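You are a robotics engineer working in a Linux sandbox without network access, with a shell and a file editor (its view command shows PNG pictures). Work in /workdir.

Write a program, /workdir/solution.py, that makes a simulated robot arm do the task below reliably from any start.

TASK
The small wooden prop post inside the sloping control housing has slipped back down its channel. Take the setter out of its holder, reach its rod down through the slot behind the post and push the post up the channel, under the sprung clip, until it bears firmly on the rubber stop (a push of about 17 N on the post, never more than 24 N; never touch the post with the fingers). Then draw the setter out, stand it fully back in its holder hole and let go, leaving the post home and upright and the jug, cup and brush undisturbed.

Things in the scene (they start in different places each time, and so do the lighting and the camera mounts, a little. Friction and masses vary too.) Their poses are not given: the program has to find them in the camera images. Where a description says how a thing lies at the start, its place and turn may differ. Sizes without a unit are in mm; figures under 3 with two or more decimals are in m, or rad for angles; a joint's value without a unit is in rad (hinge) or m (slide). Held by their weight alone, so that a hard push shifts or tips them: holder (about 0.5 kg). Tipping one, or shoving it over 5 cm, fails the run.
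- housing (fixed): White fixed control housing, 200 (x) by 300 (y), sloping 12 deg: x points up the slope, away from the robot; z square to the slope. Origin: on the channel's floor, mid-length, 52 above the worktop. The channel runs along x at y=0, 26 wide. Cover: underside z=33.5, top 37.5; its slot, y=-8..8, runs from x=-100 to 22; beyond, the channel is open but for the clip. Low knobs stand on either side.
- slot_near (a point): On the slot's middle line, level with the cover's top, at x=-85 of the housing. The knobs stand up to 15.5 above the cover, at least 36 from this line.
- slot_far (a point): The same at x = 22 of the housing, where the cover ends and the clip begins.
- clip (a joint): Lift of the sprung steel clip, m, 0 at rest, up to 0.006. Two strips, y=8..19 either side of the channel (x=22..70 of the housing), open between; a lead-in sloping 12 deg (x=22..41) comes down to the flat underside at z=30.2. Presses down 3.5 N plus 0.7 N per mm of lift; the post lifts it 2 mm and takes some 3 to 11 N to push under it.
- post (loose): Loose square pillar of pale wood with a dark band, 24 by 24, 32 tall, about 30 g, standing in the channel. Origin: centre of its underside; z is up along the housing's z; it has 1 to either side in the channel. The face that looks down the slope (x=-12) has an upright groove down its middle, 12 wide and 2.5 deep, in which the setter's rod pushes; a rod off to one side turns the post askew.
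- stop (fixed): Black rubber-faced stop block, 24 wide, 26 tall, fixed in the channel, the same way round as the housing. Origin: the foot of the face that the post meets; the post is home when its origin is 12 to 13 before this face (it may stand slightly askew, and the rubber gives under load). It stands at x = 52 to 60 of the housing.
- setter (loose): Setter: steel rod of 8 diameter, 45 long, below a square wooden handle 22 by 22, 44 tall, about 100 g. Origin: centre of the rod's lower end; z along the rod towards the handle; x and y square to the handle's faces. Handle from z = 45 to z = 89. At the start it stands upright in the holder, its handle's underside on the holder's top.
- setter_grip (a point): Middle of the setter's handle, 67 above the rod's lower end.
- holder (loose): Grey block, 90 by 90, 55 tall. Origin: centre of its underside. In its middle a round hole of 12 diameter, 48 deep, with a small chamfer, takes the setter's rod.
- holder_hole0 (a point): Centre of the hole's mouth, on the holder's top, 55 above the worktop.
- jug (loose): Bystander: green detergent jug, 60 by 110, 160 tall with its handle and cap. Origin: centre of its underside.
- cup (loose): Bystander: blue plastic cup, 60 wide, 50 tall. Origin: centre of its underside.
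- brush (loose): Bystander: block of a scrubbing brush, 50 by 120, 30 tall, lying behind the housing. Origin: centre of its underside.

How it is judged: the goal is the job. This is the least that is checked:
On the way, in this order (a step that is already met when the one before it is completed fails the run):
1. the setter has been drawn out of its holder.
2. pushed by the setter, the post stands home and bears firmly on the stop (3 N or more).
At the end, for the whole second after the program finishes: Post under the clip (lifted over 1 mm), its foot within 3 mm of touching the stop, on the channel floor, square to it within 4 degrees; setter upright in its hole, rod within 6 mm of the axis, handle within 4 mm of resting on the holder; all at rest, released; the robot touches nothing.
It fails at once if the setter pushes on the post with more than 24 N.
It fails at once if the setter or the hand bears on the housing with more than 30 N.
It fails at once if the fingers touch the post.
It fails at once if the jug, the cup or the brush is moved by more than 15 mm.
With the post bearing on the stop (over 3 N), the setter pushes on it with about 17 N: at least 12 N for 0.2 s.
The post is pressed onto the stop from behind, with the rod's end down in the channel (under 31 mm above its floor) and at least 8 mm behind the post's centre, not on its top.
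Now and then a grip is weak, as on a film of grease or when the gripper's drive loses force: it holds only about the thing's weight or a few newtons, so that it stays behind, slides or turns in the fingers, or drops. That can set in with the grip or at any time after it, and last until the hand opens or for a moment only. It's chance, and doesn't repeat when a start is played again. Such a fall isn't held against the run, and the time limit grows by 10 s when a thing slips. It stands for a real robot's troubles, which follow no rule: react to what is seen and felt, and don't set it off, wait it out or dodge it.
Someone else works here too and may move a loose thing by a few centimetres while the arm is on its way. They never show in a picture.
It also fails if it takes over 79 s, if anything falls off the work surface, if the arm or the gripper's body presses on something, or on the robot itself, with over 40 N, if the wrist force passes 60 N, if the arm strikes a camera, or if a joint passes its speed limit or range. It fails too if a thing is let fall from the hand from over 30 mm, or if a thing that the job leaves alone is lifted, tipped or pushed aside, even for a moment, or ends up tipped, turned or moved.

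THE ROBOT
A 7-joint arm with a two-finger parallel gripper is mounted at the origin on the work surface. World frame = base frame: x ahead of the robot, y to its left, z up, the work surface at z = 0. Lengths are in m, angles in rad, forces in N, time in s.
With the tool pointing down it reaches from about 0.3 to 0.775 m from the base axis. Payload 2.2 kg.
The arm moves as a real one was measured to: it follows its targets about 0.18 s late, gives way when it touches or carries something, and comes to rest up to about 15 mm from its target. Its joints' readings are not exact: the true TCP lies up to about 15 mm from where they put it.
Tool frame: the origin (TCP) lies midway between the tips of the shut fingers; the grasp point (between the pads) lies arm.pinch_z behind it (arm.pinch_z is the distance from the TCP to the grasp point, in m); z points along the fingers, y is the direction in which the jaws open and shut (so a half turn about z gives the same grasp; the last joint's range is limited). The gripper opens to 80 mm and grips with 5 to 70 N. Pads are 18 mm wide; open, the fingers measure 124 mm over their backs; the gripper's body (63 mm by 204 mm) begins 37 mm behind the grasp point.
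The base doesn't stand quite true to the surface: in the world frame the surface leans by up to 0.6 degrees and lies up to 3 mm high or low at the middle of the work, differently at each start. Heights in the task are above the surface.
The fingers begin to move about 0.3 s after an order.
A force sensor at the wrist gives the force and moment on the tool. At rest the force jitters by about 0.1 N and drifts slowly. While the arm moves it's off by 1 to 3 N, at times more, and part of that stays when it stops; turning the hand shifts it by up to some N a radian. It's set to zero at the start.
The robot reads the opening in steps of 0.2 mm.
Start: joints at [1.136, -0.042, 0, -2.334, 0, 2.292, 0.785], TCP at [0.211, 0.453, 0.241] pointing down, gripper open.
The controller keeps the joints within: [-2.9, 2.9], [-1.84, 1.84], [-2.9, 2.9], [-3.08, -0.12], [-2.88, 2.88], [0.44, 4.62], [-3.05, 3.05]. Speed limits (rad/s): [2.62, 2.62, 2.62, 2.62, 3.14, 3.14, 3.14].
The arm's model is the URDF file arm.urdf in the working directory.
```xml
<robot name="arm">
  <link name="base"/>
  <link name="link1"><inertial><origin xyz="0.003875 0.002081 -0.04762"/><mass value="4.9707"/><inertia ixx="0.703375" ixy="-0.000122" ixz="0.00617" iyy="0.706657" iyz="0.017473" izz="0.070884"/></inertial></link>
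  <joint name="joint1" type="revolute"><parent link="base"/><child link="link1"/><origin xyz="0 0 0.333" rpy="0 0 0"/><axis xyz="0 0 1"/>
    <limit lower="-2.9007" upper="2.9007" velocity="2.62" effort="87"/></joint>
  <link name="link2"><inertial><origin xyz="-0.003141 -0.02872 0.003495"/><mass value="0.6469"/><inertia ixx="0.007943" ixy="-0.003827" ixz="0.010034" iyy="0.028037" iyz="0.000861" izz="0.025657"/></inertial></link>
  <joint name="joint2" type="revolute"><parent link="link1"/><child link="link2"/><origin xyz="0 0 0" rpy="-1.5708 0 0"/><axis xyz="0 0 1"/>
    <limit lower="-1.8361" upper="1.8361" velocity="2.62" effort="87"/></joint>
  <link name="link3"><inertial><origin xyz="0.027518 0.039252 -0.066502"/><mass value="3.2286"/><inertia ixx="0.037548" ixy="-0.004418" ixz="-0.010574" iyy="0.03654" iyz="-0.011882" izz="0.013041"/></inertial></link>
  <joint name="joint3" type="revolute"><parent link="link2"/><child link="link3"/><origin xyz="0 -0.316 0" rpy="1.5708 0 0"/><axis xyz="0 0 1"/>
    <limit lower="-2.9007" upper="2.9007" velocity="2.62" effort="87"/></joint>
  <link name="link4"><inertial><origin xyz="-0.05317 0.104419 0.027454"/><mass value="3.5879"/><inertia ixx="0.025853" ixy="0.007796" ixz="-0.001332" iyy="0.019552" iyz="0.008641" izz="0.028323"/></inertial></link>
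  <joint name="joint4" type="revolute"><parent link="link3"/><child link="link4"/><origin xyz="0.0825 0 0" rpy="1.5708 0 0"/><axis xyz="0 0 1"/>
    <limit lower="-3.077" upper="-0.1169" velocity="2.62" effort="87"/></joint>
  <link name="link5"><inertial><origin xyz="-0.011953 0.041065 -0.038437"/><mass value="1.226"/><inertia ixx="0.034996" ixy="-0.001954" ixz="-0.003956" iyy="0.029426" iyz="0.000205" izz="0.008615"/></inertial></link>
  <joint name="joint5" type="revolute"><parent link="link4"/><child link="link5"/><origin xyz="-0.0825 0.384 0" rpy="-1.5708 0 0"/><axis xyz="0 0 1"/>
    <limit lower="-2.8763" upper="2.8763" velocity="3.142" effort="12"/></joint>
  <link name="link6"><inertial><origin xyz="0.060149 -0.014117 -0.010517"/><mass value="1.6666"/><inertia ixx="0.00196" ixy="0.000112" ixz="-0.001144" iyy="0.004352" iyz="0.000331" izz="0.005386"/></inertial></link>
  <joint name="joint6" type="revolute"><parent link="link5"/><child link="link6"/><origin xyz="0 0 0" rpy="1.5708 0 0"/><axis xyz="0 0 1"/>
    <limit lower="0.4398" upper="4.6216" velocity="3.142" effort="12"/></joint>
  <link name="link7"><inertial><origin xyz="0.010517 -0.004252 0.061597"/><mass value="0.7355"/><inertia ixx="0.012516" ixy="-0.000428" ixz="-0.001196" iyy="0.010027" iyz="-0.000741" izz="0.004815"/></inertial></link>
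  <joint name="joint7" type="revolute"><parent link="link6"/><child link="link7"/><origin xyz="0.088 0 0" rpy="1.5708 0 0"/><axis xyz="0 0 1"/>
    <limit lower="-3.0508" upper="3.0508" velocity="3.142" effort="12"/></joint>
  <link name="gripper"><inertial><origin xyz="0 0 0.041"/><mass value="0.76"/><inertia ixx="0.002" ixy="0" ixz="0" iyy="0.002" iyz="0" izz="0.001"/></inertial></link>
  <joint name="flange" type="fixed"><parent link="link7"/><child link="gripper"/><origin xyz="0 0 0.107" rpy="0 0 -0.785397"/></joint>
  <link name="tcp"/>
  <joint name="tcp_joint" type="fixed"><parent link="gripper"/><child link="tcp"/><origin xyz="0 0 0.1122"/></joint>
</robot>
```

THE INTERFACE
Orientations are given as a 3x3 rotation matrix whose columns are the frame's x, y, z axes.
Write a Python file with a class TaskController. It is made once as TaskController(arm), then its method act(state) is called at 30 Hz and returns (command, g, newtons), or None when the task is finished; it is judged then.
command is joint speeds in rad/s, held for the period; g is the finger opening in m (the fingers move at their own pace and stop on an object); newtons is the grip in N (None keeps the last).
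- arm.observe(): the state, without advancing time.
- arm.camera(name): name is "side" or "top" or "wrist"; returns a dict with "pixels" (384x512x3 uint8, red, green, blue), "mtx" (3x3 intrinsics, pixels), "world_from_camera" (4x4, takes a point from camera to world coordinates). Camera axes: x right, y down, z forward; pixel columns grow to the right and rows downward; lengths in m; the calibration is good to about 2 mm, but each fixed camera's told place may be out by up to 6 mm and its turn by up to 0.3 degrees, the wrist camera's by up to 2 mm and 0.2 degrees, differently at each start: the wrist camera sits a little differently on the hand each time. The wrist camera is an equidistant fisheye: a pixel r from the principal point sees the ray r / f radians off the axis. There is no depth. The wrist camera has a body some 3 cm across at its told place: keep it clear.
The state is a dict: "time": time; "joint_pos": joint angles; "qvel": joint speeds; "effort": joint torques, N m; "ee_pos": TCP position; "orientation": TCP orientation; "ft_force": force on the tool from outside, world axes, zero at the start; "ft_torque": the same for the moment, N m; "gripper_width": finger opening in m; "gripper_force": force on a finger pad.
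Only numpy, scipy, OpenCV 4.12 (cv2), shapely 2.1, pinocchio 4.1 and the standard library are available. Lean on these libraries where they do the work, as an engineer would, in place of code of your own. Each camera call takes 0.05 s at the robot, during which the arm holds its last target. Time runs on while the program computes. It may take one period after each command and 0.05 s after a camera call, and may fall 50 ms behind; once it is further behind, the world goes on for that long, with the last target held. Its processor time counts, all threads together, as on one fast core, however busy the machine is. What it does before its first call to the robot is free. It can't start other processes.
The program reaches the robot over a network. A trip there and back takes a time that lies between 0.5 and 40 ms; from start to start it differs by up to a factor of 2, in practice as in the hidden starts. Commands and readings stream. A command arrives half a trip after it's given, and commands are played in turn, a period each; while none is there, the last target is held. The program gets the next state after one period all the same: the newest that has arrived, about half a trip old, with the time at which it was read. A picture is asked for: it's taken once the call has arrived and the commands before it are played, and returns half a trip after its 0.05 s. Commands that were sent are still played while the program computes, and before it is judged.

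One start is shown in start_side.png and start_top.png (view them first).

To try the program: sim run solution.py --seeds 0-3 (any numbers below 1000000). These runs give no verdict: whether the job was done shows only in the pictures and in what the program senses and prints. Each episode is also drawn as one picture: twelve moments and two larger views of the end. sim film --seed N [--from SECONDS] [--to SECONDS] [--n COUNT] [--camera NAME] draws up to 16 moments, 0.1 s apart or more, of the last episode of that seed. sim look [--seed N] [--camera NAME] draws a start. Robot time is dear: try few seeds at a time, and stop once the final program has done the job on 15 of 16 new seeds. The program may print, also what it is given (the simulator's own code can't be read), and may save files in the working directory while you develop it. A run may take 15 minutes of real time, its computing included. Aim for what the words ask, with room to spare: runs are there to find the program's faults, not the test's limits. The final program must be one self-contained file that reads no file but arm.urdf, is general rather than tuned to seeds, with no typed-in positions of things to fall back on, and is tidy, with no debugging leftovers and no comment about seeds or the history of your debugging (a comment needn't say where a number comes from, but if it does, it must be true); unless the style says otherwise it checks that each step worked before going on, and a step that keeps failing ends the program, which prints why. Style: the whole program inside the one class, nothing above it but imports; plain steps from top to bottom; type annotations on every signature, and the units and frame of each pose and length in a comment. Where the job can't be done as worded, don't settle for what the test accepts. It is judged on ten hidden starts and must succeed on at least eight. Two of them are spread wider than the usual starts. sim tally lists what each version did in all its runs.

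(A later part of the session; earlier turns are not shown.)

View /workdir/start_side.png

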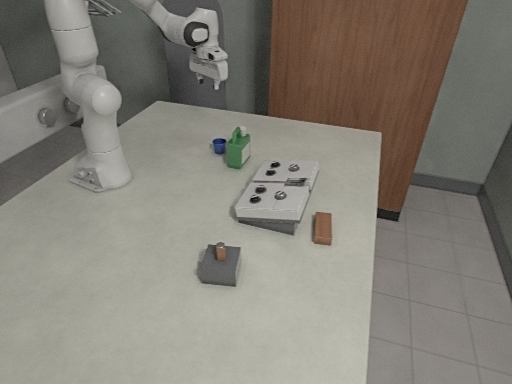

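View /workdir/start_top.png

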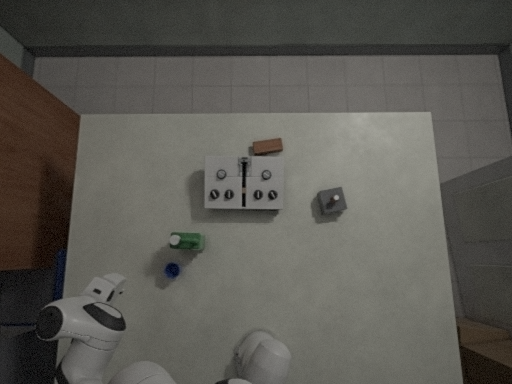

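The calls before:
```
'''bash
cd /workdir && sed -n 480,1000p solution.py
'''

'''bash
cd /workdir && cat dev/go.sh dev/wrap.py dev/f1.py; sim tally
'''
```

```text
        return float((points[:, 2] - self._ground(points, margin)).min())

    def _can_reach(self, hand: np.ndarray, margin: float = 0.005) -> bool:
        """Whether the hand fits at this world pose and the arm gets there without folding up."""
        if hand[2, 2] > -0.4 or self._clearance(hand, margin) < -0.001:
            return False
        q = self._posture(hand)
        within = (q > [-2.7, -1.6, -2.7, -2.97, -2.7, 1.0, -2.95]) & (q < [2.7, 1.6, 2.7, -0.5, 2.7, 4.2, 2.95])
        return bool(within.all() and abs(self._fk(q) - hand).max() < 0.002)

    # ------------------------------------------------------------------ motion

    def _travel(self, goal: np.ndarray) -> Step:
        """Go to a tool pose (world): up as far as needed to clear everything, across, and down."""
        start, end, here = self.plan, self._posture(goal), self._fk(self.plan)
        for level in min(here[2, 3], goal[2, 3]) + np.arange(0, 0.3, 0.02):  # m, least world z of the TCP on the way
            rise, fall = max(level - here[2, 3], 0), max(level - goal[2, 3], 0)
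            up = self._ik(self._pose([0, 0, rise]) @ here, start, 12)
            over = self._ik(self._pose([0, 0, fall]) @ goal, end, 12)
            path = [self._fk(q) for q in np.linspace(up, over, 13)]
            tips = np.array([hand @ self.held @ self.TIP for hand in path])[:, :3]
            if (tips[:, 2] - self._ground(tips, 0.025)).min() > 0.015 and all(self._clearance(h, 0.025) > 0.03 for h in path):
                break
        across = 0.7 + max(abs(over - up).max() / 1.1, np.linalg.norm((path[-1] - path[0])[:3, 3]) / 0.35)  # s
        lasts = np.array([0.5 + rise / 0.2, across, 0.5 + fall / 0.15])  # s; the three legs overlap a little
        begins = np.cumsum([0, 0.65 * lasts[0] * (rise > 0), across - 0.3 * lasts[2]])
        for t in np.arange(self.DT, (begins + lasts)[2 if fall else 1] + self.DT, self.DT):
            self.plan = start + self._ease((t - begins) / lasts) @ np.diff([start, up, over, end], axis=0)
            yield

    def _move(self, goal: np.ndarray, speed: float = 0.1, limit: float = 8.0) -> Step:
        """Go straight to a tool pose (world) at speed (m/s); stop and return False if the force changes by limit (N)."""
        start, zero, unloaded = self._fk(self.plan), np.mean(self.forces, axis=0), self.bias.copy()
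        shift, turn = (goal - start)[:3, 3], pin.log3(start[:3, :3].T @ goal[:3, :3])
        seconds = 0.4 + max(np.linalg.norm(shift) / speed, abs(self._ik(goal, self.plan, 12) - self.plan).max() / 0.6)
        for share in self._ease(np.linspace(0, 1, int(seconds / self.DT) + 1)[1:]):
            if min(np.linalg.norm(self.forces[k] - zero) for k in (-1, -2)) > limit:
                self.plan, self.bias = np.array(self.state["joint_pos"]), unloaded
                self.trail.extend([self.plan] * 4)
                yield from self._wait(0.25)
                return False
            pose = pin.SE3(start[:3, :3] @ pin.exp3(share * turn), start[:3, 3] + share * shift)
            self.plan = self._ik(pose.homogeneous, self.plan)
            yield
        return True

    def _shift(self, up: float, speed: float = 0.1, limit: float = 8.0) -> Step:
        """Move along the world's z by up (m)."""
        return (yield from self._move(self._pose([0, 0, up]) @ self._fk(self.plan), speed, limit))

    def _settle(self) -> Step:
        """Give the rod's end up to a second to come within 0.7 mm of its planned place."""
        yield from self._wait(0.13)
        for _ in range(26):
            if np.linalg.norm((self._fk(self.plan) - self._hand()) @ self.held @ self.TIP) < 0.0007:
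                return
            yield

    def _wait(self, seconds: float) -> Step:
        for _ in range(round(seconds / self.DT)):
            yield

    @staticmethod
    def _ease(progress: np.ndarray) -> np.ndarray:
        u = np.clip(progress, 0, 1)
        return u**3 * (10 - 15 * u + 6 * u * u)

    def _servo(self) -> np.ndarray:
        """Joint speeds (rad/s) that make the soft, sticky arm follow the plan.

        The torque that the plan needs is turned into an offset of the arm's target through its stiffness."""
        self.trail.append(self.plan)
        q, speeds = np.asarray(self.state["joint_pos"]), np.diff(self.trail, axis=0) / self.DT
        error = self.trail[0] - q  # the readings answer the plan of three periods ago
        flange = self._jacobian(q, self.flange)
        tip = flange[:3] - pin.skew(self._tip()[:3] - self.data.oMf[self.flange].translation) @ flange[3:]
        stiffness = np.diag(self.JOINT_STIFFNESS) + flange.T * self.FLANGE_STIFFNESS @ flange
        damping = np.diag(self.JOINT_DAMPING) + flange.T * self.FLANGE_DAMPING @ flange
        capped = error / max(1, np.linalg.norm(tip @ error) / 0.004)
        pull = 300 * tip.T @ tip @ capped
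        self.bias = self.bias + 2 * self.DT * (stiffness @ capped.clip(-0.015, 0.015) + pull)
        torque = (pin.crba(self.model, self.data, q) @ ((speeds[2] - speeds[1]) / self.DT).clip(-3, 3)
                  + damping @ (speeds[2] + 0.4 * (speeds[0] - self.state["qvel"]))
                  + 0.8 * self.FRICTION * np.tanh((speeds[2] + 10 * error) / 0.005)
                  + 0.3 * stiffness @ error + pull + self.bias)
        goal = np.clip(self.plan + np.linalg.solve(stiffness, torque),
                       self.model.lowerPositionLimit + 0.02, self.model.upperPositionLimit - 0.02)
        command = np.clip((goal - self.target) / self.DT, -2, 2)
        self.target = self.target + command * self.DT
        return command

    def _fk(self, q: np.ndarray) -> np.ndarray:
        pin.framesForwardKinematics(self.model, self.data, q)
        return self.data.oMf[self.tcp].homogeneous.copy()

    def _jacobian(self, q: np.ndarray, frame: int) -> np.ndarray:
        return pin.computeFrameJacobian(self.model, self.data, q, frame, pin.LOCAL_WORLD_ALIGNED)

    def _ik(self, goal: np.ndarray, q: np.ndarray, rounds: int = 3) -> np.ndarray:
        """Joint angles near q for a tool pose (world); joint 3 moves little, which keeps the elbow up."""
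        freedom = np.array([1, 1, 0.05, 1, 1, 1, 1])
        for _ in range(rounds):
            now, jacobian = self._fk(q), self._jacobian(q, self.tcp)
            miss = np.r_[(goal - now)[:3, 3], pin.log3(goal[:3, :3] @ now[:3, :3].T)]
            step = freedom * (jacobian.T @ np.linalg.solve(jacobian * freedom @ jacobian.T + 1e-6 * np.eye(6), miss))
            q = q + step / max(1, abs(step).max() / 0.2)
            if abs(miss).max() < 1e-4:
                break
        return q

    def _posture(self, goal: np.ndarray) -> np.ndarray:
        """Joint angles for a tool pose (world), the same wherever the arm comes from."""
        bearing, yaw = np.arctan2(goal[1, 3], goal[0, 3]), np.arctan2(goal[0, 1], -goal[1, 1])
        q = self._ik(goal, np.array([bearing, 0.1, 0, -2.3, 0, 2.4, np.pi / 4 + bearing - yaw]), 40)
        q[6] = (q[6] + np.pi) % (2 * np.pi) - np.pi
        return q

    # ------------------------------------------------------------------ finding things

    def _spot_housing(self, top: Picture) -> np.ndarray:
        """Housing pose (world) from the top camera."""
        grid = self._grid(np.arange(0.1, 1.0, 0.004), np.arange(-0.6, 0.6, 0.004), 0.085)
        centre, yaw, score = self._match_housing(top, np.eye(4), grid, np.radians(np.arange(-51, 52, 3)))
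        if score < 0.45:
            raise RuntimeError("the housing is not to be seen")
        guess = self._pose([*centre[:2], 0.052], yaw) @ self._pose([0.008, 0, 0], 0, np.radians(12))
        return self._fit(top, guess, np.array([0.01, 0.01, 0.001, 0.003, 0.003, 0.05]), self._housing_edges, (2, 2))[0]

    def _spot_handle(self, top: Picture, side: Picture) -> np.ndarray:
        """Where (m, world) both fixed cameras see a small speck of wood at the height of the standing handle."""
        grid = self._grid(np.arange(0.1, 0.85, 0.004), np.arange(-0.7, 0.7, 0.004), self.HOLDER_HEIGHT + self.SEAT)
        local = (grid - self.housing[:3, 3]) @ self.housing[:3, :3]
        score = 1.0 * ((abs(local[..., 0]) > 0.11) | (abs(local[..., 1]) > 0.16))
        for picture, radius in ((top, 10), (side, 15)):  # pixels, a ring that passes outside the handle
            wood = cv2.GaussianBlur(self._woodiness(picture), (0, 0), 1.0)
            specks = cv2.dilate(wood - cv2.dilate(wood, self._ring(radius)), np.ones((3, 3), np.uint8))
            score *= self._sample(specks.clip(0), picture, np.eye(4), grid) + 0.004
        if score.max() < 7e-5:
            raise RuntimeError("the setter is not to be seen")
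        return grid[np.unravel_index(score.argmax(), score.shape)]

    def _spot_colour(self, top: Picture, channel: int, height: float) -> np.ndarray:
        """World x and y (m) of the thing, about height (m) tall, in which a colour channel stands out most."""
        rgb = top["pixels"].astype(np.float32)
        colour = rgb[..., channel] - np.delete(rgb, channel, axis=2).max(axis=2)
        grid = self._grid(np.arange(0.1, 0.85, 0.005), np.arange(-0.65, 0.65, 0.005), height)
        score = cv2.GaussianBlur(self._sample(colour, top, np.eye(4), grid).clip(0, 20), (0, 0), 6)
        return grid[np.unravel_index(score.argmax(), score.shape)][:2]

    def _see_housing(self, picture: Picture, search: bool = False) -> None:
        """Update the housing's pose from a wrist picture; with search, from further off than a few mm."""
        guess, doubt, reaches = self.housing, np.array([0.003, 0.003, 0.002, 0.005, 0.005, 0.005]), (6, 3, 2)
        if search:
            grid = self._grid(np.arange(-46, 47) * 0.004, np.arange(-46, 47) * 0.004, self.COVER)
            centre, yaw, _ = self._match_housing(picture, guess, grid, np.radians([-3, 0, 3]))
            guess = guess @ self._pose([*centre[:2], 0], yaw)
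            doubt, reaches = np.array([0.01, 0.01, 0.015, 0.03, 0.03, 0.04]), (12, 8, 4, 2)
        pose, share = self._fit(picture, guess, doubt, self._housing_edges, reaches)
        if share > 0.35:
            self.housing = pose
        elif search:
            raise RuntimeError("the wrist camera cannot make out the housing")

    def _see_post(self, picture: Picture) -> tuple[float, float]:
        """Housing x (m) of the rear and the front of the post's top, seen through the slot."""
        xs = np.arange(-0.098, 0.068, 0.0005)
        strip = self._grid(xs, np.linspace(0, 0.004, 5), 0.032)
        profile = self._sample(self._redness(picture), picture, self.housing, strip).mean(axis=1)
        middle = np.convolve(profile, np.ones(48), "same").argmax()
        wood, background = profile[max(middle - 12, 0):middle + 12].mean(), np.median(profile)
        if wood < background + 8:
            raise RuntimeError("the post is not to be seen in the channel")
        gaps = np.flatnonzero(profile < (wood + background) / 2)
        return xs[max(gaps[gaps < middle], default=0)], xs[min(gaps[gaps > middle], default=-1)]

    def _see_standing(self, picture: Picture, with_holder: bool = True) -> np.ndarray | None:
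        """World pose of the handle, turned as near to the hand as its faces allow, or None if it is not standing in the holder."""
        expected = self.hole[:3, 3] + [0, 0, self.SEAT]
        spots = [self._at_height(picture, pixel, expected[2]) for pixel, _, _ in self._wood_patches(picture)]
        spot = min(spots, key=lambda p: np.linalg.norm(p - expected), default=None)
        if spot is None or np.linalg.norm(spot - expected) > 0.09:
            return None
        doubt = np.array([0.003, 0.003, 0.0002, 0.01, 0.01, 0.3])
        handle = self._match_handle(picture, self._pose(spot), np.array([0.018, 0.018, 0, 0, 0, 0.8]))
        handle, share = self._fit(picture, handle, doubt, self._handle_edges, (6, 4, 2))
        if with_holder:
            if not self._see_holder(picture, handle[:3, 3] - [0, 0, self.SEAT]):
                return None
            guess = self.hole @ self._pose([0, 0, self.SEAT], self._yaw(handle))
            handle, share = self._fit(picture, guess, doubt, self._handle_edges, (6, 4, 2))
        wanted = self._yaw(self._hand())
        yaw = wanted + (self._yaw(handle) - wanted + np.pi / 4) % (np.pi / 2) - np.pi / 4
        pose = self.hole @ self._pose([0, 0, 0], yaw)
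        pose[:3, 3] = handle[:3, 3]
        return pose if share > 0.45 else None

    def _see_hole(self, picture: Picture) -> bool:
        """Update the pose of the empty hole from a wrist picture; return whether it was seen."""
        grid = self._grid(np.arange(-45, 46) * 0.002, np.arange(-45, 46) * 0.002, 0.0)  # m, hole frame
        shade = np.log(self._sample(self._light(picture), picture, self.hole, grid) + 3)
        around, further = cv2.erode(shade, self._ring(6)), cv2.dilate(shade, self._ring(9))
        score = around - cv2.blur(shade, (3, 3)) - 0.5 * (further - np.median(shade[30:-30, 30:-30])).clip(0)
        peak = np.unravel_index(cv2.blur(score, (3, 3)).argmax(), score.shape)
        distance = np.linalg.norm(grid - grid[peak], axis=2)
        dark = (np.median(shade[distance < 0.02]) - shade - 0.2).clip(1e-6, 0.4) * (distance < 0.011)
        centre = self.hole @ [*np.average(grid.reshape(-1, 3), axis=0, weights=dark.ravel()), 1]
        return bool(score[peak] > 0.2) and self._see_holder(picture, centre[:3])

    def _see_holder(self, picture: Picture, centre: np.ndarray) -> bool:
        """Update the hole's pose from the square top around centre (m, world); return whether it was there."""
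        eye, yaws = picture["world_from_camera"][:3, 3], np.radians(np.arange(-45, 45, 2))
        # For each turn and each side: how sharp an edge lies 29 to 61 mm out, in steps of 0.5 mm.
        sides = np.exp(1j * (yaws[:, None] + np.arange(4) * np.pi / 2))[..., None, None]
        marks = sides * (np.arange(56, 125)[:, None] * 0.0005 + 1j * np.linspace(-0.032, 0.032, 7))
        marks = np.stack([marks.real, marks.imag, 0 * marks.real], axis=-1).reshape(4 * len(yaws), -1, 3)
        shade = self._sample(np.log(self._light(picture) + 3), picture, self._pose(centre), marks)
        step = (shade[:, 4 * 7:] - shade[:, :-4 * 7]).reshape(len(yaws), 4, -1, 7)
        sharpness = np.maximum(step, -0.6 * step).clip(0, 0.25).mean(axis=-1) ** 0.5
        # The four sides must agree on one size, which tells the height, and on one small shift.
        sightings = self.sightings["upright" if self._hand()[2, 2] < -0.95 else "aslant"]
        spread = int(np.clip(90 * (0.006 if sightings else 0.025) / (eye - centre)[2], 1, 18))
        sizes, shifts = np.arange(-spread, spread + 1)[:, None], np.arange(-6, 7)
        pairs = sharpness[:, :2, 32 + sizes + shifts] + sharpness[:, 2:, 32 + sizes - shifts] - 0.001 * shifts**2
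        scores = pairs.max(axis=-1).sum(axis=1)
        if scores.max() < 1.25:
            return False
        turn, size = np.unravel_index(scores.argmax(), scores.shape)
        guess = self._pose(centre, yaws[turn]) @ self._pose([*0.0005 * shifts[pairs[turn, :, size].argmax(axis=-1)], 0])
< truncated lines 229-250 >
...are)
        if share > 0.3 and np.linalg.norm(pose[:3, 3]) < 0.036:
            return pose
        if self.state["gripper_force"] < 1:
            raise self.Dropped("the setter is neither seen nor felt in the fingers")
        return self.held

    def _spot_fallen(self, picture: Picture) -> np.ndarray:
        """Where (m, world) the reddest patch of wood of about the handle's size lies."""
        eye, best = picture["world_from_camera"][:3, 3], (0.0, None)
        for pixel, area, redness in self._wood_patches(picture):
            ray = np.linspace(eye, self._at_height(picture, pixel, self.hole[2, 3] - self.HOLDER_HEIGHT), 150)
            spot = ray[np.argmax(ray[:, 2] < self._ground(ray) + 0.015)]
            size = area * (np.linalg.norm(spot - eye) / picture["mtx"][0, 0]) ** 2  # m^2
            x, y, _, _ = np.linalg.solve(self.housing, [*spot, 1])
            behind_housing = x > 0.11 and abs(y) < 0.2  # where the brush lies
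            if size < 0.0025 and not behind_housing and np.linalg.norm(spot[:2]) < 0.8 and size * redness > best[0]:
                best = (size * redness, spot)
        if best[1] is None:
            raise RuntimeError("the fallen setter is not to be seen")
        return best[1]

    def _see_fallen(self, picture: Picture) -> tuple[np.ndarray, bool]:
        """World pose of the fallen setter's handle, and whether it lies flat."""
        spot = self._spot_fallen(picture)
        x, y, z, _ = np.linalg.solve(self.housing, [*spot, 1])
        on_housing = abs(x) < 0.11 and abs(y) < 0.16 and z > 0.03
        base = self.housing @ self._pose([x, y, self.COVER + 0.011]) if on_housing else self._pose(spot - [0, 0, 0.003])
        lying = self._match_handle(picture, base @ self._pose([0, 0, 0], 0, np.pi / 2), np.array([0, 0.012, 0.012, np.pi / 2, 0, 0]))
        guesses = [lying, self._nudge(lying, np.array([0, 0, 0, np.pi, 0, 0]))]  # the rod may be at either end
        handle, share = self._best_handle(picture, guesses, np.array([0.004, 0.002, 0.002, 0.05, 0.002, 0.005]))
        if share > 0.7 and not on_housing:
            return handle, True
        guesses = [self._match_handle(picture, self._nudge(guess, np.array([0.003, 0, 0, 0, 0, 0])),
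                                      np.array([0.008, 0.005, 0.005, 0.2, 0.6, 0.8])) for guess in guesses]
        if on_housing and abs(y) < 0.035:  # it may lean in the slot
            upright = self.housing @ self._pose([x, 0, 0.064])
            guesses.append(self._match_handle(picture, upright, np.array([0.02, 0.012, 0.003, 0.2, 0.6, 0.8])))
        handle, share = self._best_handle(picture, [handle, *guesses], np.array([0.002, 0.002, 0.002, 0.05, 0.05, 0.05]))
        if share < 0.4:
            raise RuntimeError("cannot make out how the fallen setter lies")
        return handle, False

    def _best_handle(self, picture: Picture, guesses: list[np.ndarray], doubt: np.ndarray) -> tuple[np.ndarray, float]:
        """Fit each guess (world) as in _fit and return the one that best explains both the handle and the rod."""
        fits = [self._fit(picture, guess, doubt, self._handle_edges, (4, 2)) for guess in guesses]
        return max(fits, key=lambda fit: fit[1] + self._rod_evidence(picture, fit[0]))

    def _see_fallen_again(self, picture: Picture, handle: np.ndarray) -> np.ndarray:
        """The handle's world pose, corrected from close by."""
        guess = self._match_handle(picture, handle, np.array([0.008, 0.012, 0.012, 0, 0, 0]))
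        pose, share = self._fit(picture, guess, np.array([0.003, 0.003, 0.003, 0.03, 0.002, 0.01]), self._handle_edges, (6, 4, 2))
        return pose if share > 0.5 else guess

    def _rod_evidence(self, picture: Picture, handle: np.ndarray) -> float:
        """From 0 to 1: how clearly a rod stands out from its background where this handle pose (world) puts it."""
        eye = np.linalg.solve(handle, picture["world_from_camera"])[:3, 3]
        across = np.array([-eye[1], eye[0], 0]) / np.linalg.norm(eye[:2])
        points = np.linspace([0, 0, -0.063], [0, 0, -0.03], 12)[:, None] + np.linspace(-0.006, 0.006, 9)[:, None] * across
        shade = self._sample(np.log(self._light(picture) + 3), picture, handle, points)
        steps = abs(np.median(shade[:, 2:] - shade[:, :-2], axis=0))
        return float(np.clip(3 * np.sqrt(steps[:3].max() * steps[-3:].max()), 0, 1))

    # ------------------------------------------------------------------ models to look for

    @staticmethod
    def _handle_shape() -> tuple[np.ndarray, np.ndarray]:
        """Points on the handle's rounded corners, and round the foot of its steel cap (m, handle frame)."""
        signs = np.array(list(product((1, -1), repeat=3)))
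        ways = np.vstack([np.eye(3), (1 - np.eye(3)) / np.sqrt(2)])
        angle = np.linspace(0, 2 * np.pi, 32, endpoint=False)
        return ((signs[:, None] * ([0.008, 0.008, 0.019] + 0.003 * ways)).reshape(-1, 3),
                np.c_[0.0102 * np.cos(angle), 0.0102 * np.sin(angle), np.full(32, 0.022)])

    def _handle_edges(self, picture: Picture, pose: np.ndarray) -> Edges:
        eye = np.linalg.solve(pose, picture["world_from_camera"])[:3, 3]  # m, handle frame
        sees_cap = eye[2] > 0.035
        pixels = self._project(picture, pose, self.wood).astype(np.float32)
        hull = self.wood[cv2.convexHull(pixels, clockwise=True, returnPoints=False).ravel()]
        outlines = [np.linspace(a, b, int(np.linalg.norm(a - b) / 0.002) + 1)[1:-1]
                    for a, b in zip(hull, np.roll(hull, -1, axis=0))
                    if np.linalg.norm(a - b) > 0.01 and not (sees_cap and min(a[2], b[2]) > 0.015)]
        if sees_cap:
            outlines.append(self.cap[((self.cap @ eye).argmax() - np.arange(-5, 6)) % len(self.cap)])
        return -self._redness(picture), outlines, 2.0

    def _holder_edges(self, picture: Picture, pose: np.ndarray) -> Edges:
        corners = 0.045 * np.array([[1, 1, 0], [-1, 1, 0], [-1, -1, 0], [1, -1, 0], [1, 1, 0]])  # m, on its top
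        return self._light(picture), [np.linspace(a, b, 25)[1:-1] for a, b in zip(corners, corners[1:])], 1.0

    def _housing_edges(self, picture: Picture, pose: np.ndarray) -> Edges:
        """The slot's two edges and the half of each knob's skirt that faces the camera (m, housing frame)."""
        eye = np.linalg.solve(pose, picture["world_from_camera"])[:3, 3]
        outlines = [np.linspace([0.022, 0.008, self.COVER], [-0.085, 0.008, self.COVER], 31),
                    np.linspace([-0.085, -0.008, self.COVER], [0.022, -0.008, self.COVER], 31)]
        for x, y in self.KNOBS:
            angle = np.arctan2(eye[1] - y, eye[0] - x) + np.linspace(-1.6, 1.6, 18)
            outlines.append([x, y, self.COVER] + self.KNOB_RADIUS * np.c_[np.cos(angle), np.sin(angle), 0 * angle])
        return self._light(picture), outlines, 3.0

    def _match_housing(self, picture: Picture, frame: np.ndarray, grid: np.ndarray,
                       yaws: np.ndarray) -> tuple[np.ndarray, float, float]:
        """Place (m) on a 4 mm grid in frame, turn (rad) and score at which the slot and knobs match best."""
        shade = np.log(self._sample(self._light(picture), picture, frame, grid) + 3)
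        marks = cv2.morphologyEx(shade, cv2.MORPH_BLACKHAT, np.ones((13, 13), np.uint8))
        u, v = np.mgrid[-36:37, -36:37] * 0.004
        scores = []
        for yaw in yaws:
            x, y = u * np.cos(yaw) + v * np.sin(yaw), v * np.cos(yaw) - u * np.sin(yaw)
            pattern = (abs(y) < 0.008) & (abs(x + 0.01) < 0.08)
            for knob_x, knob_y in self.KNOBS:  # the upper two have bright tops
                r = np.hypot(x - knob_x, y - knob_y)
                pattern |= (r < self.KNOB_RADIUS) & ((knob_x < 0) | (r > 0.014))
            scores.append(cv2.matchTemplate(marks, pattern.astype(np.float32), cv2.TM_CCOEFF_NORMED))
        k, i, j = np.unravel_index(np.argmax(scores), np.shape(scores))
        return grid[i + 36, j + 36], yaws[k], scores[k][i, j]

    def _match_handle(self, picture: Picture, guess: np.ndarray, spans: np.ndarray) -> np.ndarray:
        """Handle pose within spans (m, rad; handle frame) of guess whose silhouette best covers the wood seen."""
        gain = (self._woodiness(picture)[::2, ::2] / 0.04 - 1.5).clip(-1, 1)
        axes, points = np.diag(spans)[spans > 0], np.vstack([self.cap[::2], self.wood])

        def cost(x: np.ndarray) -> float:
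            pose = self._nudge(guess, x @ axes)
            pixels = (self._project(picture, pose, points) * 8).astype(np.int32)  # sixteenths of gain's pixels
            mask = cv2.fillConvexPoly(np.zeros(gain.shape, np.uint8), cv2.convexHull(pixels[16:]), 1, shift=4)
            if (picture["world_from_camera"] - pose)[:3, 3] @ pose[:3, 2] > 0.022:
                cv2.fillConvexPoly(mask, pixels[:16], 0, shift=4)
            return -cv2.mean(gain, mask)[0] * cv2.countNonZero(mask)

        best = differential_evolution(cost, [(-1, 1)] * len(axes), popsize=8, maxiter=20, tol=0.02, polish=False, rng=0)
        return self._nudge(guess, best.x @ axes)

    def _fit(self, picture: Picture, guess: np.ndarray, doubt: np.ndarray,
             edges: Callable[[Picture, np.ndarray], Edges], reaches: Sequence[int]) -> tuple[np.ndarray, float]:
        """Move a pose until its model's outlines lie on the picture's edges; also return the share of them that do.

        doubt (m, rad; the model's frame) is how far off guess may be; reaches (pixels) narrow the search."""
        x = np.zeros(6)
        for reach in reaches:
            pose = self._nudge(guess, x * doubt)
            points, pixels, across = self._seek(picture, pose, edges(picture, pose), reach)

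            def misses(x: np.ndarray) -> np.ndarray:
                off = ((self._project(picture, self._nudge(guess, x * doubt), points) - pixels) * across).sum(axis=1)
                return np.r_[reach / 3 * np.arctan(off * 3 / reach), 0.7 * x]

            result = least_squares(misses, x, method="lm", xtol=1e-3, ftol=1e-3, x_scale=1.0)
            x = result.x
        return self._nudge(guess, x * doubt), float(np.mean((abs(result.fun[:-6]) < 0.6) & across.any(axis=1)))

    def _seek(self, picture: Picture, pose: np.ndarray, edges: Edges, reach: int) -> tuple[np.ndarray, np.ndarray, np.ndarray]:
        """Look across the outlines, which have the image's lower values on their left, for the steepest step.

        Returns the model's points (m), the pixels found and the directions searched (zero where nothing was found)."""
        image, outlines, least = edges
        starts, ends = np.vstack([o[:-1] for o in outlines]), np.vstack([o[1:] for o in outlines])
        points = (starts + ends) / 2
        pixels = self._project(picture, pose, points)
        along = self._project(picture, pose, ends) - self._project(picture, pose, starts)
        along /= np.linalg.norm(along, axis=1, keepdims=True) + 1e-9
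        across, steps = np.c_[-along[:, 1], along[:, 0]], np.arange(-reach - 1, reach + 1.1, 0.5)
        lines = pixels[:, None] + steps[:, None] * across[:, None]
        profile = np.mean([self._read(image, lines + k * along[:, None]) for k in (-1, 0, 1)], axis=0)
        slope = profile[:, 2:] - profile[:, :-2]
        best = slope[:, 1:-1].argmax(axis=1) + 1
        before, peak, after = (slope[np.arange(len(best)), best + k] for k in (-1, 0, 1))
        offset = steps[best + 1] + 0.25 * (before - after) / np.minimum(before - 2 * peak + after, -1e-6)
        across *= ((peak > least) & (peak >= before) & (peak >= after))[:, None]
        return points, pixels + offset[:, None] * across, across

    # ------------------------------------------------------------------ pictures

    def _look(self) -> Picture:
        return self.arm.camera("wrist") | {"fisheye": True}

    @staticmethod
    def _project(picture: Picture, pose: np.ndarray, points: np.ndarray) -> np.ndarray:
        """Pixels of points (m) given in the frame at pose."""
        view = np.linalg.solve(picture["world_from_camera"], pose)
        p = points @ view[:3, :3].T + view[:3, 3]
        radius = np.hypot(p[..., :1], p[..., 1:2]) + 1e-12
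        scale = np.arctan2(radius, p[..., 2:]) / radius if "fisheye" in picture else 1 / p[..., 2:]
        return p[..., :2] * scale * picture["mtx"][0, 0] + picture["mtx"][:2, 2]

    @staticmethod
    def _at_height(picture: Picture, pixel: np.ndarray, z: float) -> np.ndarray:
        """Where (m, world) the ray through a pixel of the wrist camera reaches world z (m)."""
        camera, off_axis = picture["world_from_camera"], (pixel - picture["mtx"][:2, 2]) / picture["mtx"][0, 0]
        angle = np.linalg.norm(off_axis)
        ray = camera[:3, :3] @ np.r_[off_axis * np.sinc(angle / np.pi), np.cos(angle)]
        return camera[:3, 3] + ray * (z - camera[2, 3]) / ray[2]

    @staticmethod
    def _read(image: np.ndarray, pixels: np.ndarray) -> np.ndarray:
        return cv2.remap(image, pixels.astype(np.float32), None, cv2.INTER_LINEAR, borderMode=cv2.BORDER_REPLICATE)

    def _sample(self, image: np.ndarray, picture: Picture, pose: np.ndarray, points: np.ndarray) -> np.ndarray:
        return self._read(image, self._project(picture, pose, points))

    @staticmethod
    def _grid(xs: np.ndarray, ys: np.ndarray, z: float) -> np.ndarray:
        x, y = np.meshgrid(xs, ys, indexing="ij")
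        return np.dstack([x, y, np.full_like(x, z)])

    @staticmethod
    def _ring(radius: int) -> np.ndarray:
        return cv2.circle(np.zeros((2 * radius + 1, 2 * radius + 1), np.uint8), (radius, radius), radius, 1)

    @staticmethod
    def _light(picture: Picture) -> np.ndarray:
        """Brightness, roughly linear in the light, so that blur does not move the edges."""
        grey = cv2.cvtColor(picture["pixels"], cv2.COLOR_RGB2GRAY).astype(np.float32)
        return cv2.GaussianBlur(grey * grey / 255, (0, 0), 0.7)

    @staticmethod
    def _redness(picture: Picture) -> np.ndarray:
        return cv2.GaussianBlur(picture["pixels"][..., 0].astype(np.float32) - picture["pixels"][..., 2], (0, 0), 0.7)

    @staticmethod
    def _woodiness(picture: Picture) -> np.ndarray:
        """Above 0.1 on the handle and near 0 on grey things, in light or shade."""
        red, green, blue = cv2.split(cv2.GaussianBlur(picture["pixels"].astype(np.float32), (0, 0), 0.7))
        return (red - green) / (red + green + blue + 30)

    def _wood_patches(self, picture: Picture) -> list[tuple[np.ndarray, int, float]]:
        """Centre (pixels), area (pixels) and mean woodiness above the threshold of each patch of wood."""
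        excess = self._woodiness(picture) - 0.06
        count, labels, stats, centres = cv2.connectedComponentsWithStats((excess > 0).astype(np.uint8))
        sums = np.bincount(labels.ravel(), excess.ravel())
        return [(centres[k], stats[k, 4], sums[k] / stats[k, 4]) for k in range(1, count) if stats[k, 4] > 40]
```

```text
cd /workdir; cat solution.py dev/wrap.py $2 > dev/logged.py; sim run dev/logged.py --seeds $1
import pickle as _pk, zlib as _z, sys as _sys
_FAULTS={}
class _Arm:
    def __init__(s,arm): s.a=arm; s.pinch_z=arm.pinch_z; s.pics=[]; s.c=None
    def observe(s): return s.a.observe()
    def camera(s,n):
        p=s.a.camera(n); c=s.c
        s.pics.append(dict(p,name=n,state=c.state,held=c.held.copy(),housing=getattr(c,'housing',None),hole=getattr(c,'hole',None),who=c._where(),
            bystanders=getattr(c,'bystanders',None),holder_yaw=c.holder_yaw,mount=getattr(c,'mount',None),sightings={k:list(v) for k,v in c.sightings.items()},fits=[])); return p
_Base=TaskController
class TaskController(_Base):
    def __init__(s,arm):
        a=_Arm(arm); a.c=s; super().__init__(a); s._log=[]; s._first={}; s._fault=None; s._t0=None
    def _where(s):
        f=_sys._getframe();o=[]
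        while f: o.append(f.f_code.co_name); f=f.f_back
        return o[2:6]
    def _fit(s,pic,guess,doubt,edges,reaches):
        r=super()._fit(pic,guess,doubt,edges,reaches); s.arm.pics[-1]['fits'].append((edges.__name__,r[0],r[1],np.array_equal(pic['world_from_camera'],s.mount))); return r
    def _key(s): return _z.crc32(s.arm.pics[0]['world_from_camera'].round(3).tobytes())%100000
    def act(s,st):
        try: r=super().act(st)
        except Exception:
            import traceback; print(traceback.format_exc()); r=None
        g=s.steps;names=[]
        while g is not None: names.append(g.gi_code.co_name); g=g.gi_yieldfrom
        t=st['time']
        for n in names: s._first.setdefault(n,t)
        f=_FAULTS.get(s._key())
        if r and f and f[0] in s._first and t>=s._first[f[0]]+f[1]:
            if s._t0 is None: s._t0=t; s._n=0; print('   INJECT',f,round(t,1),names)
            s._n+=1
            if f[2]=='drop' and s._n<=8: r=(r[0],0.026,r[2])
            if f[2]=='slide' and s._n<=f[3]: r=(r[0],0.0235,r[2])
            if f[2]=='weak' and s._fault is None:
                if s.opening>0: s._fault='over'
                else: r=(r[0],0.0235 if len(f)>3 else r[1],5.)
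        s._log.append(dict(st,plan=s.plan.copy(),want=s._fk(s.plan),held=s.held.copy(),bias=s.bias.copy(),opening=s.opening,housing=getattr(s,'housing',None),names=names))
        if t>77: r=None
        if r is None: _pk.dump((s._log,s.arm.pics),open(f'data/run_{s._key()}.pkl','wb')); print('LOG',s._key())
        return r
_FAULTS.update({15544:('_push_post',1.2,'drop'),22229:('_enter_slot',0.1,'drop'),46586:('_put_back',0.3,'drop'),480:('_put_back',2.6,'drop')})
version 1, dev/probe0.py: 2 runs, on seeds 0-1; peak wrist force 0 N, highest fall 0 mm, largest shift of a thing to be left alone 0 mm
version 2, dev/probe1.py: 1 runs, on seeds 0; peak wrist force 1 N, highest fall 0 mm, largest shift of a thing to be left alone 0 mm
version 3, dev/probe0.py: 24 runs, on seeds 0-23; peak wrist force 0 N, highest fall 0 mm, largest shift of a thing to be left alone 0 mm
version 4, dev/logged.py: 1 runs, on seeds 0; peak wrist force 25 N, highest fall 0 mm, largest shift of a thing to be left alone 0 mm
version 5, dev/logged.py: 1 runs, on seeds 0; peak wrist force 18 N, highest fall 0 mm, largest shift of a thing to be left alone 0 mm
version 6, dev/logged.py: 6 runs, on seeds 1-6; peak wrist force 18 N, highest fall 0 mm, largest shift of a thing to be left alone 0 mm
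version 7, dev/logged.py: 4 runs, on seeds 7,9,12,14; peak wrist force 18 N, highest fall 0 mm, largest shift of a thing to be left alone 0 mm
version 8, dev/logged.py: 6 runs, on seeds 0-5; peak wrist force 23 N, highest fall 253 mm, largest shift of a thing to be left alone 0 mm
version 9, dev/logged.py: 4 runs, on seeds 1-2,4-5; peak wrist force 23 N, highest fall 86 mm, largest shift of a thing to be left alone 0 mm
The program as it stands hasn't run.
```

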